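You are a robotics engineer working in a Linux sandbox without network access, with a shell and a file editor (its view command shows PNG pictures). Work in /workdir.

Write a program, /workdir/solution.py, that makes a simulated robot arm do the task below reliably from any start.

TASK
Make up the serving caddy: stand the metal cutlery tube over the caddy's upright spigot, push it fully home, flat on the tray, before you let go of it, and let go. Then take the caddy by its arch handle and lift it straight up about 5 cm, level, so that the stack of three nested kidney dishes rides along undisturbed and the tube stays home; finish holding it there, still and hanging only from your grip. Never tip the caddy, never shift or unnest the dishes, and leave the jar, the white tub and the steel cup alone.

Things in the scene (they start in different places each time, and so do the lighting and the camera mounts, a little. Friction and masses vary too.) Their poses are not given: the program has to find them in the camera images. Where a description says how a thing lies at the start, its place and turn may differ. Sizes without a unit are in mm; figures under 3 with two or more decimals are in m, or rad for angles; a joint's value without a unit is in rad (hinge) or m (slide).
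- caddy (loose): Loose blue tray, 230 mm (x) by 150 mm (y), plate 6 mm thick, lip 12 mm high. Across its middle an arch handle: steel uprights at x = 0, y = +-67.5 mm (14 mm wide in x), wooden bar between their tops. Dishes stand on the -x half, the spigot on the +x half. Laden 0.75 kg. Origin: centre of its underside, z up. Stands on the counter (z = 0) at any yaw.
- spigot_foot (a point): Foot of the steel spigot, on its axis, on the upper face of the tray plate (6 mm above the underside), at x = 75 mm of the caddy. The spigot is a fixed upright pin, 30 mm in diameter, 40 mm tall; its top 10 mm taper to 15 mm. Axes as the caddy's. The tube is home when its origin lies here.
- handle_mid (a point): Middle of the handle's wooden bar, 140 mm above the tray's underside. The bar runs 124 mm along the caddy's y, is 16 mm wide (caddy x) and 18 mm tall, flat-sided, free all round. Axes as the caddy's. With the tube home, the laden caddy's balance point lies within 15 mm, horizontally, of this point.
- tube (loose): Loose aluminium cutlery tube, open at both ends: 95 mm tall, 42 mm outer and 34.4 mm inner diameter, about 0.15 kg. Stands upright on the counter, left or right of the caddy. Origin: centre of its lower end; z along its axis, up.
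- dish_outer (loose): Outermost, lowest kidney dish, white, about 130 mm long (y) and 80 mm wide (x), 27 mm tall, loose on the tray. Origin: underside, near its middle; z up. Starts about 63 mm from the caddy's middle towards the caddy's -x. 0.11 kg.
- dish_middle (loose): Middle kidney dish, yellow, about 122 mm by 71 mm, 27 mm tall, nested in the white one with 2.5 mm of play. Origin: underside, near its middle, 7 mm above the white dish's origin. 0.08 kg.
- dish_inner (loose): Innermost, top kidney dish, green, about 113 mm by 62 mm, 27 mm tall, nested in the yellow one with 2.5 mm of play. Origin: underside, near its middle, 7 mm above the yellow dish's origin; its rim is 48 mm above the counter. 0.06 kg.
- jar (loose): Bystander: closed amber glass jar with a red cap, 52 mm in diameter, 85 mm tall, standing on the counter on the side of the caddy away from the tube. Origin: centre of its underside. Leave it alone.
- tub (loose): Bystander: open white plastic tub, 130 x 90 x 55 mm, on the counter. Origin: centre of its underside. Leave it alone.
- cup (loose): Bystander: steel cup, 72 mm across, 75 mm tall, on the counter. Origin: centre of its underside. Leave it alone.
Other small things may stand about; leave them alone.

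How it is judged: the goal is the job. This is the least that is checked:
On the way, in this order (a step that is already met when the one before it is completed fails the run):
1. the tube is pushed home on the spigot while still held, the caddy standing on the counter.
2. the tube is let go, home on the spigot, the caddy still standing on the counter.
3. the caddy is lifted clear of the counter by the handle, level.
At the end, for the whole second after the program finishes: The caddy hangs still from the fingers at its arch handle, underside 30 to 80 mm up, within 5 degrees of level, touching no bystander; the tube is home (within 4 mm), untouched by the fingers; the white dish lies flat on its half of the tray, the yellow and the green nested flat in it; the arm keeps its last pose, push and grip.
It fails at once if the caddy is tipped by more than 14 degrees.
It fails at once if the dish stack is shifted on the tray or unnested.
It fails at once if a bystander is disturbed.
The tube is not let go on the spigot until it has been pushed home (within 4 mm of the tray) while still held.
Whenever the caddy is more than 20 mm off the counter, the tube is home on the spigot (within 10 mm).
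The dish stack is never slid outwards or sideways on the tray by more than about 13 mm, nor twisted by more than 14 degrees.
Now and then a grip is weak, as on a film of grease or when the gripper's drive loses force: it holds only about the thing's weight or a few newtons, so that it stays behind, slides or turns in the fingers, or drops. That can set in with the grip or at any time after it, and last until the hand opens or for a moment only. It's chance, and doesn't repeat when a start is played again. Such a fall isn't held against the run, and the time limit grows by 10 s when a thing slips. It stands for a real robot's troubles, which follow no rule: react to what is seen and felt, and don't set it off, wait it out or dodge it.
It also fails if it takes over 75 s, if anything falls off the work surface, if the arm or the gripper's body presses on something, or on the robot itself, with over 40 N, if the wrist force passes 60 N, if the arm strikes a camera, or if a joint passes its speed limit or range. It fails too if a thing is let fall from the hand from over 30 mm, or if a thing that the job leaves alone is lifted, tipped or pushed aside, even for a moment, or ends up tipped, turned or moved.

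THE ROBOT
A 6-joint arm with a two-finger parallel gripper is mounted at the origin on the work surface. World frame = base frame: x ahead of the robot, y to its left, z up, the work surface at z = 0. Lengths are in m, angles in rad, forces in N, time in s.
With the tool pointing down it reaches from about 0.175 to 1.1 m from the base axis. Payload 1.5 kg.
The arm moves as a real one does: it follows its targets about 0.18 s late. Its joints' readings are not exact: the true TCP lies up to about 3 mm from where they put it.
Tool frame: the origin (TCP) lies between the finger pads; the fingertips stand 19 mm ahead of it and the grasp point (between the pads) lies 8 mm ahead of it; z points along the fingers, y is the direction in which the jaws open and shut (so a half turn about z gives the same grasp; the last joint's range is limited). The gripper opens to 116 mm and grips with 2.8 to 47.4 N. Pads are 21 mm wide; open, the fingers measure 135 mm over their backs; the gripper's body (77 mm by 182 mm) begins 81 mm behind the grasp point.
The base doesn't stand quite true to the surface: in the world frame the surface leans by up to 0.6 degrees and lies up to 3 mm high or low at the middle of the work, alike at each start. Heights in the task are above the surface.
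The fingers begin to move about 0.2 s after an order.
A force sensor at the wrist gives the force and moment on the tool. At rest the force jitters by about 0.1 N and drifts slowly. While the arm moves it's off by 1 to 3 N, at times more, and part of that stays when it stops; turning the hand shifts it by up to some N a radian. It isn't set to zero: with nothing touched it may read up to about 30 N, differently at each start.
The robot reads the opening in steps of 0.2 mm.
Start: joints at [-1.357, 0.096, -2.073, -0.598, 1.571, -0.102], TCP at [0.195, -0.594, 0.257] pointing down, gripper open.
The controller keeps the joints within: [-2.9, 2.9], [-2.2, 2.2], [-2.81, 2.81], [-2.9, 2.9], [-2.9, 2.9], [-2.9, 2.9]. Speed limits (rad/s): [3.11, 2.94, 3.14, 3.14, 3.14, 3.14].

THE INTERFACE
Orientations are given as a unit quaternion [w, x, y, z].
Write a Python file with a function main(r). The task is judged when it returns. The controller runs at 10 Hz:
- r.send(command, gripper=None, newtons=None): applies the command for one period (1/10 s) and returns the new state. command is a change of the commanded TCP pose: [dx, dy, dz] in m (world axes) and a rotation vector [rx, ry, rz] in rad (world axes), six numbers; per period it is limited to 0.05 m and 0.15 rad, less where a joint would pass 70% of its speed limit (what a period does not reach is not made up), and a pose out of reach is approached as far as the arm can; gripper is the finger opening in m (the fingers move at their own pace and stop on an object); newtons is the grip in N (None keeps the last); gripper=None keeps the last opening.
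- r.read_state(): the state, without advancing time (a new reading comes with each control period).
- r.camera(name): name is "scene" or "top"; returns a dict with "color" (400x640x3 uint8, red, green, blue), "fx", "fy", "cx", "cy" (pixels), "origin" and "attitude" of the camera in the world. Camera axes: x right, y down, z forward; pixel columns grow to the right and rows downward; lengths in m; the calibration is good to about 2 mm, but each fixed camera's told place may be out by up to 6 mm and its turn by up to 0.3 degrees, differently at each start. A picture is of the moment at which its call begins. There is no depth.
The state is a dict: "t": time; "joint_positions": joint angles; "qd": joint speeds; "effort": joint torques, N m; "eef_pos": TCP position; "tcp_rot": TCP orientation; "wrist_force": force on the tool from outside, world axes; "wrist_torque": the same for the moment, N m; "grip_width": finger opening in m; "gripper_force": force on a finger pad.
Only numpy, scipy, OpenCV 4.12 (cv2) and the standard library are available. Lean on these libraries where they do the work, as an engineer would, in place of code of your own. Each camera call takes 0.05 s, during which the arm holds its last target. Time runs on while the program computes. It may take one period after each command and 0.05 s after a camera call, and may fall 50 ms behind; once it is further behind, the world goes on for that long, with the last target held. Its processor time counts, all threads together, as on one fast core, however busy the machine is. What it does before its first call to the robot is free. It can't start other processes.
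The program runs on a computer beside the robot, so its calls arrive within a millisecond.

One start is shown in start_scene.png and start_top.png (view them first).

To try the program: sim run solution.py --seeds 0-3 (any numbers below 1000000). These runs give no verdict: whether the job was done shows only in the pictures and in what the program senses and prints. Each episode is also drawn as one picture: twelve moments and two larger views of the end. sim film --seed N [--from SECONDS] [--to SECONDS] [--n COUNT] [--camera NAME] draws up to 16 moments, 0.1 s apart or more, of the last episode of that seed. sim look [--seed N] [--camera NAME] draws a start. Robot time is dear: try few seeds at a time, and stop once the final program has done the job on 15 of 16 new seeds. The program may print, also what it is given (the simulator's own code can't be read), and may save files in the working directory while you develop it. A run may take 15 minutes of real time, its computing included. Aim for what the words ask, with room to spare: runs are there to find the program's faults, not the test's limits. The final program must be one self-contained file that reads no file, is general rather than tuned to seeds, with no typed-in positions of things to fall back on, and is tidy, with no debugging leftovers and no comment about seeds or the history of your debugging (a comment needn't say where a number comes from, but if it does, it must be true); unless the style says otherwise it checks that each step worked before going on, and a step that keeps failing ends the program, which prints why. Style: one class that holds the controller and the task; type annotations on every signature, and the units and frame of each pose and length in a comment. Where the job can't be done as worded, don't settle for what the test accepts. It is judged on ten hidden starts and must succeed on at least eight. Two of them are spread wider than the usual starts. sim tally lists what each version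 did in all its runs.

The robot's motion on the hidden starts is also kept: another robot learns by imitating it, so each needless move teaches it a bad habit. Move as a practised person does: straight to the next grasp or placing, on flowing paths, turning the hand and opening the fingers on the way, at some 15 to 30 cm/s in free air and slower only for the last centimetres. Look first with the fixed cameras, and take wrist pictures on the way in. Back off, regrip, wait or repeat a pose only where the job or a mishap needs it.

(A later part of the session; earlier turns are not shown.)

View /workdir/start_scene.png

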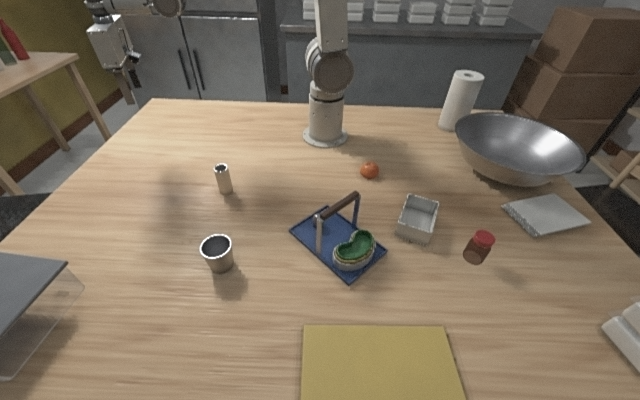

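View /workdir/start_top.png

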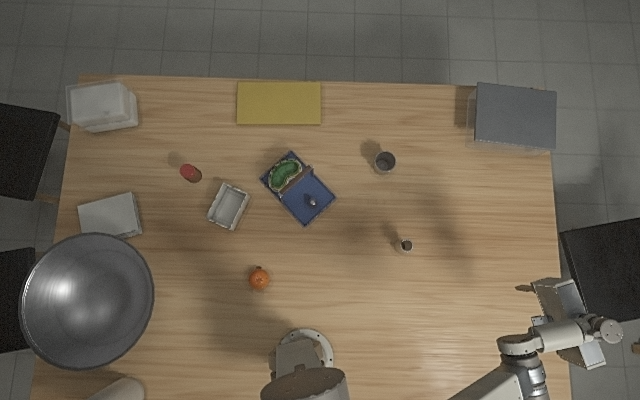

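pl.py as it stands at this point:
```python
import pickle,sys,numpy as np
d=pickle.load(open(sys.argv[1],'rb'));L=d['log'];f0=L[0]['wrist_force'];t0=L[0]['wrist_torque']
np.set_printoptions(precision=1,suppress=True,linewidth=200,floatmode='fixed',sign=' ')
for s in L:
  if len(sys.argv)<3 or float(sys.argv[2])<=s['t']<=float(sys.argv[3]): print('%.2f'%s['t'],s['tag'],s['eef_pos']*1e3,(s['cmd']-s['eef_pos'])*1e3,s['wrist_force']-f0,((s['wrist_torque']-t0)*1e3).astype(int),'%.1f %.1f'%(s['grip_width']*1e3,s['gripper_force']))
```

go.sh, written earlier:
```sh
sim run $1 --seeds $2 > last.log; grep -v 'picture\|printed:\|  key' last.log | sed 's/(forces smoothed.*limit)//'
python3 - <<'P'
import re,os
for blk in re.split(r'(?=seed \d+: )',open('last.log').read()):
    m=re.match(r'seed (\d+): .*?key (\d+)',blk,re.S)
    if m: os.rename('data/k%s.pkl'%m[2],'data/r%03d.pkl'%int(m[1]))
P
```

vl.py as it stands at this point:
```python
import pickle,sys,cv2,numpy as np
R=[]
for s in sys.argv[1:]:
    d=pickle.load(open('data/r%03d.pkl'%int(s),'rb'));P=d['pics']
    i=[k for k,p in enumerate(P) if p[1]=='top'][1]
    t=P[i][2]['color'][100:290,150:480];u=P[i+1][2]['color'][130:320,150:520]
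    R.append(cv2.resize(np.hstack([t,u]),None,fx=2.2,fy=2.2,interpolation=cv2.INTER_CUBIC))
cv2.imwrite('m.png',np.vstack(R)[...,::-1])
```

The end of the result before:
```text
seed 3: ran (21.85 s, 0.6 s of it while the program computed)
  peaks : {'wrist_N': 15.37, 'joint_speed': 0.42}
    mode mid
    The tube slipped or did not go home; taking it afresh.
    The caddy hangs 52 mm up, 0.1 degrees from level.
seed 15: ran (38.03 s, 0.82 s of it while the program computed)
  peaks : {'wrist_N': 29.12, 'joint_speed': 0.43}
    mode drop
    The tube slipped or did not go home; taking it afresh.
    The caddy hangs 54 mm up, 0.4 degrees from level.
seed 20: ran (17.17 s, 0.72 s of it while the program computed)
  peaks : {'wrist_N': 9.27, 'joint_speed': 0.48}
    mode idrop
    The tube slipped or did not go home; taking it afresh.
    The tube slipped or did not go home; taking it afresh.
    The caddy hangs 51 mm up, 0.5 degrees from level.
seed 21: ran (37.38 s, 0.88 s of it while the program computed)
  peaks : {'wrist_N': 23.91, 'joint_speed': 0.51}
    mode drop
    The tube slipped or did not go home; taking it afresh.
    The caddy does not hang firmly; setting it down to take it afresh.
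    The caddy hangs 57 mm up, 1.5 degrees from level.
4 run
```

```bash
cd /workdir; python3 -m pyflakes solution.py 2>&1 | head; awk 'length>112' solution.py; sim run solution.py --seeds 1000-1007 | sed 's/(forces smoothed.*limit)//' | grep -v printed:
```

```text
seed 1000: ran (14.03 s, 0.33 s of it while the program computed)
  peaks : {'wrist_N': 23.1, 'joint_speed': 0.5}
    The caddy hangs 53 mm up, 0.5 degrees from level.
seed 1001: ran (15.41 s, 0.71 s of it while the program computed)
  peaks : {'wrist_N': 18.16, 'joint_speed': 0.41}
    The caddy hangs 52 mm up, 0.8 degrees from level.
seed 1002: ran (15.1 s, 0.7 s of it while the program computed)
  peaks : {'wrist_N': 12.42, 'joint_speed': 0.41}
    The caddy hangs 55 mm up, 0.8 degrees from level.
seed 1003: ran (17.9 s, 0.7 s of it while the program computed)
  peaks : {'wrist_N': 16.36, 'joint_speed': 0.47}
    The caddy does not hang firmly; setting it down to take it afresh.
    The caddy does not hang firmly; setting it down to take it afresh.
    The caddy hangs 52 mm up, 0.5 degrees from level.
seed 1004: ran (14.87 s, 0.68 s of it while the program computed)
  peaks : {'wrist_N': 11.85, 'joint_speed': 0.42}
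    The caddy hangs 52 mm up, 0.1 degrees from level.
seed 1005: ran (15.75 s, 0.65 s of it while the program computed)
  peaks : {'wrist_N': 15.5, 'joint_speed': 0.5}
    The caddy hangs 49 mm up, 0.1 degrees from level.
seed 1006: ran (15.65 s, 0.65 s of it while the program computed)
  peaks : {'wrist_N': 14.93, 'joint_speed': 0.41}
    The caddy hangs 55 mm up, 0.5 degrees from level.
seed 1007: ran (15.78 s, 0.68 s of it while the program computed)
  peaks : {'wrist_N': 27.91, 'joint_speed': 0.45}
    The caddy hangs 51 mm up, 0.3 degrees from level.
seed 1000 drawn, picture: /workdir/pics/film_68_1000.png
seed 1001 drawn, picture: /workdir/pics/film_68_1001.png
seed 1002 drawn, picture: /workdir/pics/film_68_1002.png
seed 1003 drawn, picture: /workdir/pics/film_68_1003.png
seed 1004 drawn, picture: /workdir/pics/film_68_1004.png
seed 1005 drawn, picture: /workdir/pics/film_68_1005.png
seed 1006 drawn, picture: /workdir/pics/film_68_1006.png
seed 1007 drawn, picture: /workdir/pics/film_68_1007.png
8 run
```

```bash
cd /workdir; sim film --seed 1003 --from 11.5 --to 17.9 --n 16; sim tally; cat > ends.py <<'E'
import cv2,sys,numpy as np
T=[]
for f in sys.argv[1:]:
    im=cv2.imread(f);h=im.shape[0]
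    a=cv2.resize(im[h-450:][120:340,770:1050],None,fx=1.42,fy=1.42,interpolation=cv2.INTER_CUBIC);cv2.putText(a,f[-8:-4],(3,18),0,.6,(0,0,255),2);T.append(a)
cv2.imwrite('m.png',np.vstack([np.hstack(T[i:i+4]) for i in range(0,len(T),4)]))
E
python3 ends.py pics/film_68_100*.png
```

View /workdir/m.png

```text
picture: /workdir/pics/part_2_1003.png
version 1, grab.py: 4 runs, on seeds 0-3; peak wrist force 0 N, highest fall 0 mm, largest shift of a thing to be left alone 0 mm
version 2, grab.py: 20 runs, on seeds 4-23; peak wrist force 0 N, highest fall 0 mm, largest shift of a thing to be left alone 0 mm
version 3, run1.py: 1 runs, on seeds 3; peak wrist force 16 N, highest fall 0 mm, largest shift of a thing to be left alone 0 mm
version 4, run2.py: 8 runs, on seeds 0-7; peak wrist force 26 N, highest fall 0 mm, largest shift of a thing to be left alone 0 mm
version 5, run3.py: 6 runs, on seeds 9-10,12,15,21,23; peak wrist force 16 N, highest fall 69 mm, largest shift of a thing to be left alone 2 mm
version 6, run3.py: 4 runs, on seeds 10,15,21,23; peak wrist force 53 N, highest fall 60 mm, largest shift of a thing to be left alone 14 mm
version 7, run3.py: 8 runs, on seeds 8,11-14,16-18; peak wrist force 31 N, highest fall 52 mm, largest shift of a thing to be left alone 2 mm
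version 8, run3.py: 5 runs, on seeds 1,3,19-20,22; peak wrist force 52 N, highest fall 21 mm, largest shift of a thing to be left alone 0 mm
version 9, run3.py: 4 runs, on seeds 3,15,20-21; peak wrist force 29 N, highest fall 69 mm, largest shift of a thing to be left alone 9 mm
version 10, solution.py as it stands: 8 runs, on seeds 1000-1007; peak wrist force 28 N, highest fall 0 mm, largest shift of a thing to be left alone 0 mm
```

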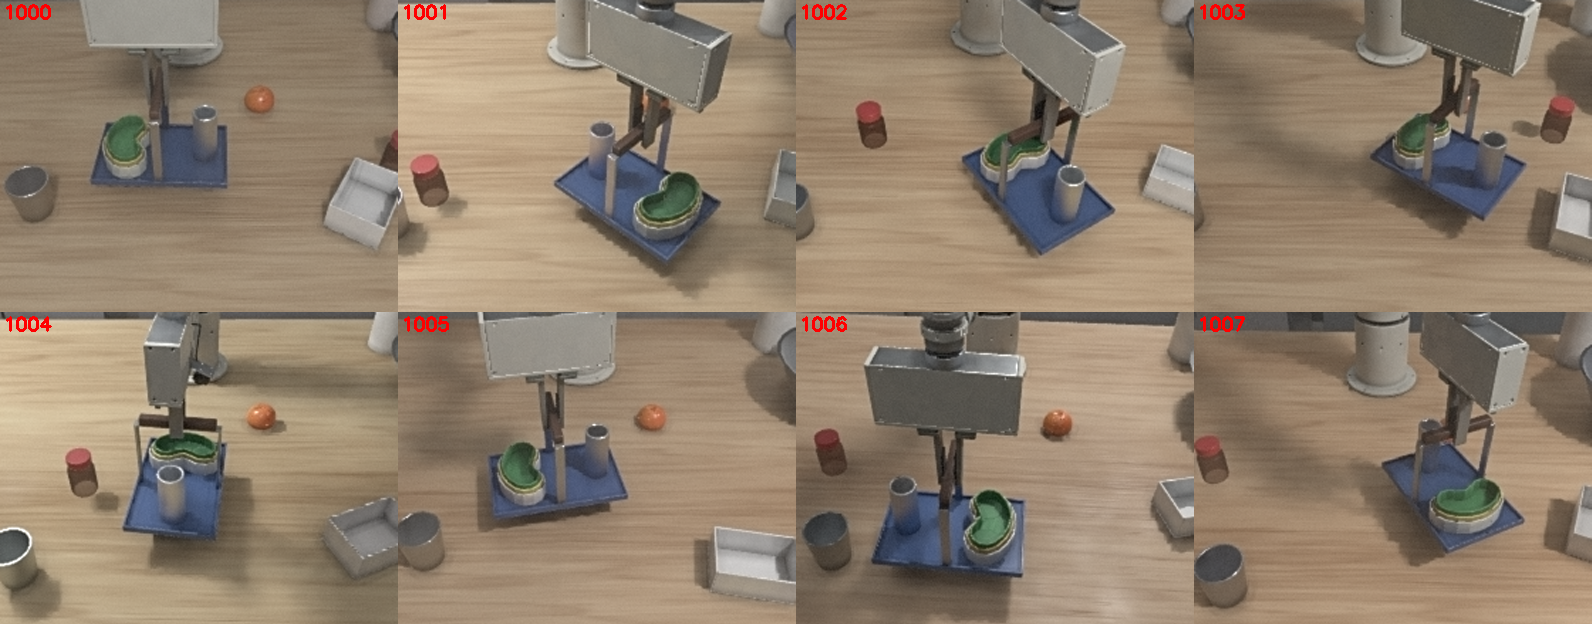

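```bash
cd /workdir; cat solution.py harness.py > run4.py; bash go.sh run4.py 1007; python3 pl.py data/r1007.pkl | grep -A3 'close_on\|push_home' | cut -c1-150 | sed -n '5,9p;22,42p'; python3 - <<'E'
import pickle,cv2,numpy as np
R=[]
for s in (15,21):
    P=pickle.load(open('data/r%03d.pkl'%s,'rb'))['pics'];S=[p[2]['color'][130:320,120:520] for p in P if p[1]=='scene']
    print([(p[0],p[1]) for p in P])
    R.append(np.hstack([S[0],S[2],cv2.absdiff(S[0],S[2]),cv2.absdiff(S[2],S[-1])]))
cv2.imwrite('m.png',np.vstack(R)[...,::-1])
E
```

View /workdir/m.png

View /workdir/pics/part_2_1003.png

```text
seed 1007: ran (15.42 s, 0.32 s of it while the program computed)
  peaks : {'wrist_N': 28.61, 'joint_speed': 0.45}
    The caddy hangs 51 mm up, 0.3 degrees from level.
1 run
5.12 take_tube/close_on [ 516.8  279.3   74.7] [ 0.2  0.3 -1.6] [ 0.2 -0.3  3.6] [ 145  362 -950] 41.6 25.0
5.22 take_tube/close_on [ 517.0  279.4   74.7] [ 0.0  0.2 -1.6] [-1.1 -0.7  7.7] [ 121  797 -958] 41.6 25.0
5.32 carry_tube/glide [ 517.0  279.4   74.7] [ 0.0  0.2  1.2] [-1.5 -0.9  7.6] [ 106  823 -955] 41.6 25.0
5.42 carry_tube/glide [ 517.0  279.3   74.7] [ 0.0  0.2  9.5] [-0.5 -0.3  4.1] [ 174  608 -963] 41.6 25.0
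5.52 carry_tube/glide [ 515.4  278.7   76.6] [  1.6   0.9  21.5] [ 1.1  0.4 -2.4] [ 349  306 -942] 41.6 25.0
8.72 seat_tube/push_home [ 418.7   85.0   94.2] [-0.4  1.5 -6.0] [ 0.9  0.2 -0.9] [ 371  187 -828] 41.6 25.0
8.82 seat_tube/push_home [ 418.7   85.0   91.2] [-0.4  1.5 -6.0] [ 0.8  0.1 -1.5] [ 341  185 -833] 41.6 25.0
8.92 seat_tube/push_home [ 418.6   85.0   88.2] [-0.4  1.5 -6.0] [ 0.4 -0.2 -1.1] [ 345  172 -830] 41.6 25.0
9.02 seat_tube/push_home [ 418.6   85.0   85.3] [-0.3  1.5 -3.9] [ 0.8  0.0 -1.1] [ 357  167 -841] 41.6 25.0
9.12 seat_tube/push_home [ 418.3   85.0   83.0] [-0.1  1.5 -2.6] [ 0.8 -0.1 -1.3] [ 361  184 -846] 41.6 25.0
9.22 seat_tube/push_home [ 418.4   85.1   81.9] [-0.2  1.4 -2.4] [ 1.2 -0.1 -1.1] [ 345  170 -838] 41.6 25.0
9.32 seat_tube/push_home [ 418.5   85.5   81.1] [-0.3  0.9 -2.5] [ 0.6 -0.3 -1.1] [ 370  181 -847] 41.6 25.0
9.42 seat_tube/push_home [ 418.5   85.8   80.3] [-0.3  0.6 -2.6] [ 0.7 -0.4 -1.1] [ 361  188 -846] 41.6 25.0
9.52 seat_tube/push_home [ 418.5   86.0   79.3] [-0.2  0.5 -2.5] [ 0.6 -0.1 -1.2] [ 358  179 -841] 41.6 25.0
9.62 seat_tube/push_home [ 419.3   86.1   79.1] [-1.0  0.4 -3.2] [-2.2 -0.6 11.5] [ 384  902 -824] 41.6 25.0
9.72 seat_tube/open_past [ 420.0   86.2   79.1] [-1.8  0.2 -3.2] [-9.8  0.3 25.8] [ 550 2489 -811] 41.6 25.0
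9.82 seat_tube/open_past [ 420.4   86.3   79.1] [-2.2  0.2 -3.2] [-11.2  -0.4  28.6] [ 334 2740 -790] 41.6 25.0
9.92 seat_tube/open_past [ 419.9   86.2   78.2] [-1.6  0.3 -2.3] [ 0.9 -0.1  0.5] [ 359  160 -838] 49.6 0.0
--
12.02 lift_caddy/close_on [ 486.0  117.9  148.2] [ 0.2  0.7 -6.2] [ 0.3  0.5  0.1] [ 43 -48 -48] 61.9 0.0
12.12 lift_caddy/close_on [ 485.9  118.0  144.8] [ 0.3  0.6 -2.8] [-0.3  0.3  0.6] [ 31 -25 -30] 61.9 0.0
12.22 lift_caddy/close_on [ 486.1  118.1  144.0] [ 0.0  0.5 -2.0] [ 0.1  0.1  0.5] [ 27 -40 -51] 53.9 0.0
12.32 lift_caddy/close_on [ 486.4  118.2  143.8] [-0.3  0.5 -1.9] [ 0.1 -0.0  0.5] [ 30 -24 -54] 41.4 0.0
12.42 lift_caddy/close_on [ 486.5  118.2  143.6] [-0.3  0.4 -1.6] [-0.2 -0.1  0.6] [ 31 -39 -49] 28.3 0.0
12.52 lift_caddy/close_on [ 486.5  118.2  143.3] [-0.3  0.4 -1.4] [ 3.3  0.2 -0.9] [  59 -633  150] 15.8 44.4
12.62 lift_caddy/close_on [ 486.5  118.2  143.3] [-0.4  0.4 -1.3] [-3.7  0.3  6.7] [  54  810    5] 15.8 46.9
[(0, 'top'), (0, 'scene'), (73, 'scene'), (105, 'top'), (105, 'scene'), (243, 'scene'), (341, 'scene'), (354, 'scene')]
[(0, 'top'), (0, 'scene'), (57, 'scene'), (84, 'top'), (84, 'scene'), (217, 'scene'), (307, 'scene'), (321, 'scene'), (333, 'scene'), (346, 'scene')]
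```

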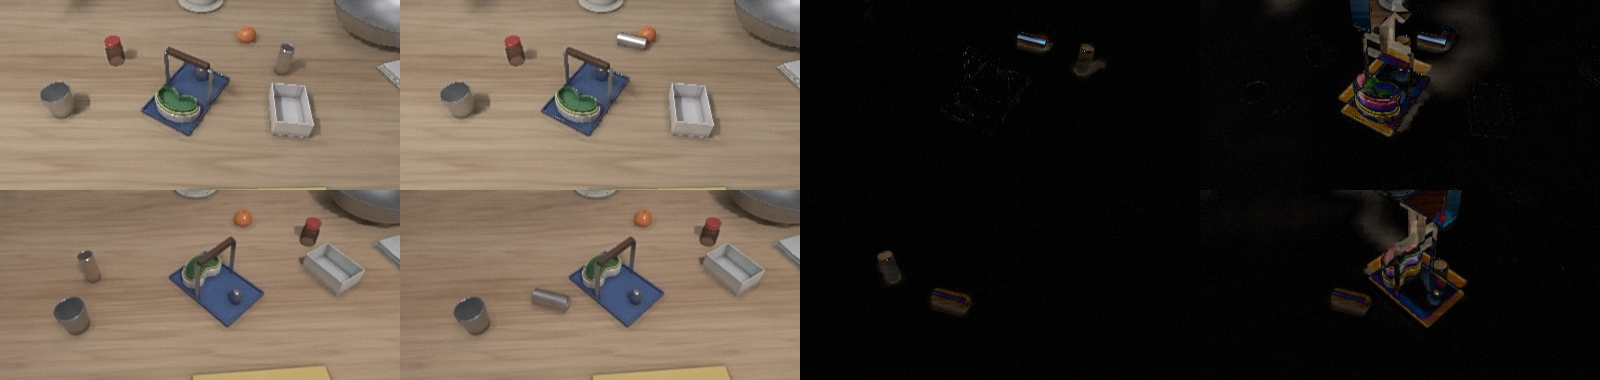

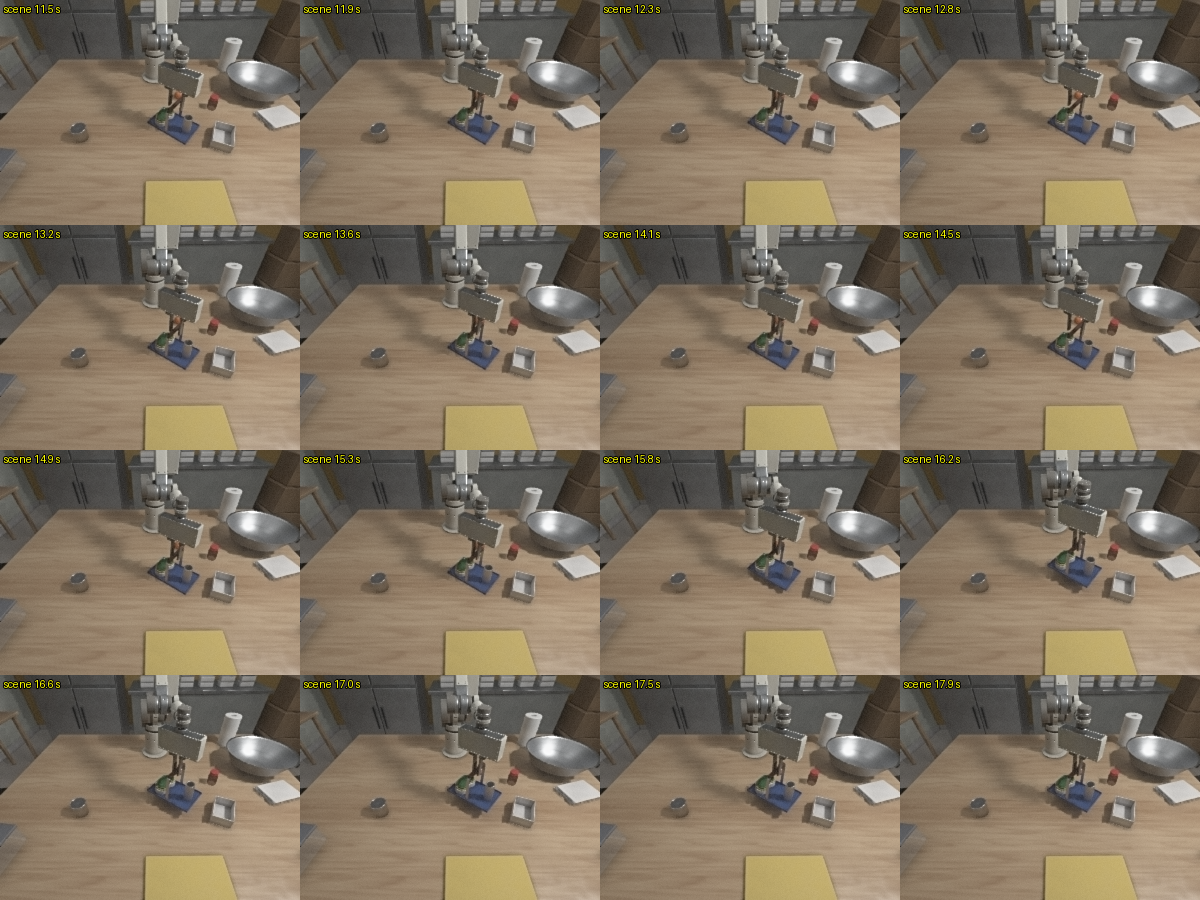

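```bash
cd /workdir; sim run solution.py --seeds 1008-1015 > fin.log; sed 's/(forces smoothed.*limit)//' fin.log | grep -v 'printed:\|picture'; python3 ends.py $(grep -o '/workdir/pics/.*png' fin.log | sort -t_ -k3); sim tally | tail -3
```

View /workdir/m.png

```text
seed 1008: ran (14.67 s, 0.67 s of it while the program computed)
  peaks : {'wrist_N': 11.42, 'joint_speed': 0.41}
    The tube slipped or did not go home; taking it afresh.
    The caddy hangs 49 mm up, 0.2 degrees from level.
seed 1009: ran (15.89 s, 0.69 s of it while the program computed)
  peaks : {'wrist_N': 20.35, 'joint_speed': 0.41}
    The caddy hangs 51 mm up, 0.3 degrees from level.
seed 1010: ran (13.62 s, 0.62 s of it while the program computed)
  peaks : {'wrist_N': 11.6, 'joint_speed': 0.41}
    The caddy hangs 55 mm up, 0.7 degrees from level.
seed 1011: ran (18.38 s, 0.68 s of it while the program computed)
  peaks : {'wrist_N': 20.43, 'joint_speed': 0.47}
    The tube slipped or did not go home; taking it afresh.
    The caddy hangs 54 mm up, 0.4 degrees from level.
seed 1012: ran (16.25 s, 0.65 s of it while the program computed)
  peaks : {'wrist_N': 13.37, 'joint_speed': 0.41}
    The caddy hangs 53 mm up, 0.1 degrees from level.
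seed 1013: ran (16.48 s, 0.68 s of it while the program computed)
  peaks : {'wrist_N': 15.7, 'joint_speed': 0.41}
    The caddy hangs 53 mm up, 0.1 degrees from level.
seed 1014: ran (15.16 s, 0.76 s of it while the program computed)
  peaks : {'wrist_N': 13.58, 'joint_speed': 0.46}
    The caddy hangs 53 mm up, 0.1 degrees from level.
seed 1015: ran (14.41 s, 0.31 s of it while the program computed)
  peaks : {'wrist_N': 11.31, 'joint_speed': 0.41}
    The caddy hangs 51 mm up, 0.3 degrees from level.
8 run
version 9, run3.py: 4 runs, on seeds 3,15,20-21; peak wrist force 29 N, highest fall 69 mm, largest shift of a thing to be left alone 9 mm
version 10, solution.py as it stands: 16 runs, on seeds 1000-1015; peak wrist force 28 N, highest fall 0 mm, largest shift of a thing to be left alone 0 mm
version 11, run4.py: 1 runs, on seeds 1007; peak wrist force 29 N, highest fall 0 mm, largest shift of a thing to be left alone 0 mm
```

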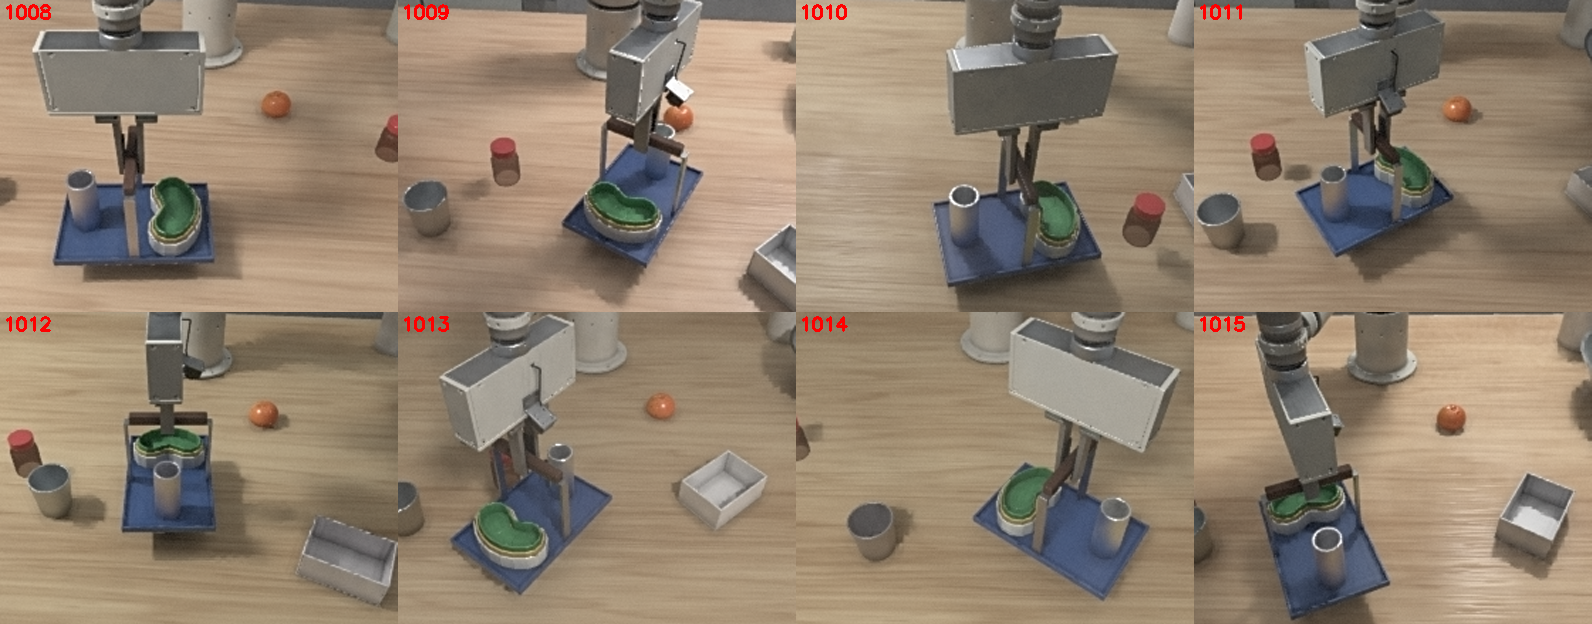

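```bash
cd /workdir; sed -n '1,70p' solution.py; grep -n 'seed\|open(\|print(' solution.py; python3 - <<'E'
import ast,re
s=open('solution.py').read();t=ast.parse(s)
for n in ast.walk(t):
    if isinstance(n,ast.FunctionDef):
        if n.returns is None or any(a.annotation is None and a.arg!='self' for a in n.args.args): print('unannotated',n.name)
        if len(re.findall(r'\b%s\b'%n.name,s))<2 and n.name not in('main','__init__'): print('unused',n.name)
for c in set(re.findall(r'\b[A-Z][A-Z_]{2,}\b',s)):
    if len(re.findall(r'\b%s\b'%c,s))<2: print('unused',c)
E
```

```text
"""Make up the serving caddy: put the tube home on the spigot, then lift the caddy by its handle.

Units are m, rad, N and s. Points are in the world (robot base) frame unless a comment says
otherwise; a "height" is measured from the counter. A caddy pose is (x, y, yaw), world frame.
"""
from itertools import product
from typing import Any, Callable, Optional, Sequence

import cv2
import numpy as np
from scipy import ndimage
from scipy.optimize import least_squares
from scipy.spatial.transform import Rotation

Array = np.ndarray
View = dict[str, Any]  # a picture with its camera model, see make_view

# Things: sizes in m, in each thing's own frame.
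TRAY_HALF = np.array([0.115, 0.075])
TRAY_LIP = 0.012
SPIGOT_FOOT = np.array([0.075, 0.0, 0.006])
SPIGOT_HEIGHT = 0.040
HANDLE_MID = np.array([0.0, 0.0, 0.140])
HANDLE_TOP = 0.149
BAR_WIDTH = 0.016
DISH_X = -0.063
TUBE_HEIGHT = 0.095
TUBE_RADIUS = 0.021
TUBE_BORE = 0.0172  # inner radius

# Robot and cell: lengths in m.
FLANGE_RADIUS = 0.092  # the base's round foot, centred on the world origin
FLANGE_HEIGHT = 0.012
SHOULDER_Z, SIDE_OFFSET = 0.287, 0.0639  # the arm's links, fitted to its joint and TCP readings
UPPER_ARM, FOREARM, WRIST_LINK, TOOL_LENGTH = 0.4728, 0.4937, 0.1685, 0.2223
GRASP_AHEAD = 0.008  # grasp point ahead of the TCP, tool z
TIP_AHEAD = 0.019  # fingertips ahead of the TCP, tool z
SEARCH_X = (0.18, 0.82)  # part of the counter that is searched, world frame
SEARCH_Y = (-0.56, 0.56)
COUNTER_SLOPE = 0.005  # rise of the counter per unit of world x; it is at z = 0 at x = 0.5
CLUTTER_STEP = 0.004  # cell size of the map of other things
CLUTTER_HEIGHT = 0.085  # height allowed for them
PERIOD = 0.1  # s
UP = np.array([0.0, 0.0, 1.0])
SENSOR_TO_TUBE_END = 0.26  # lever from the wrist sensor to the held tube's lower end

# Motion.
FREE_SPEED = 0.29  # m/s
CARRY_SPEED = 0.24  # m/s
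LIFT_SPEED = 0.07  # m/s, with the caddy
TOUCH_SPEED = 0.03  # m/s, where contact is expected
ACCELERATION = 0.6  # m/s^2
TURN_RATE = 1.35  # rad/s
TRAVEL_Z = 0.195  # m, TCP z at which the fingertips clear the handle
SWING_Z = 0.25  # m, TCP z at which the hand is pitched
TUBE_GRASP_HEIGHT = 0.073  # m, TCP above the tube's lower end
TUBE_OPENING = 0.072  # m
RELEASE_OPENING = 0.062  # m, also that for taking the handle
TUBE_GRIP = 25.0  # N
HANDLE_GRIP = 47.0  # N
LIFT = 0.054  # m
TRIES = 4


def heading(angle: Any) -> Array:
    """Horizontal unit vector(s) at the given angle(s) (rad) from world x."""
    return np.stack([np.cos(angle), np.sin(angle), np.zeros_like(angle)], axis=-1)


def from_caddy(caddy: Array, points: Array) -> Array:
880:            print("The tube slipped or did not go home; taking it afresh.")
907:        print(f"The caddy hangs {(z - floor) * 1000:.0f} mm up, {np.degrees(tilt):.1f} degrees from level.")
920:            print("The caddy does not hang firmly; setting it down to take it afresh.")
941:        print(f"Stopped: {reason}.")
unused INTER_CUBIC
unused BORDER_REPLICATE
```

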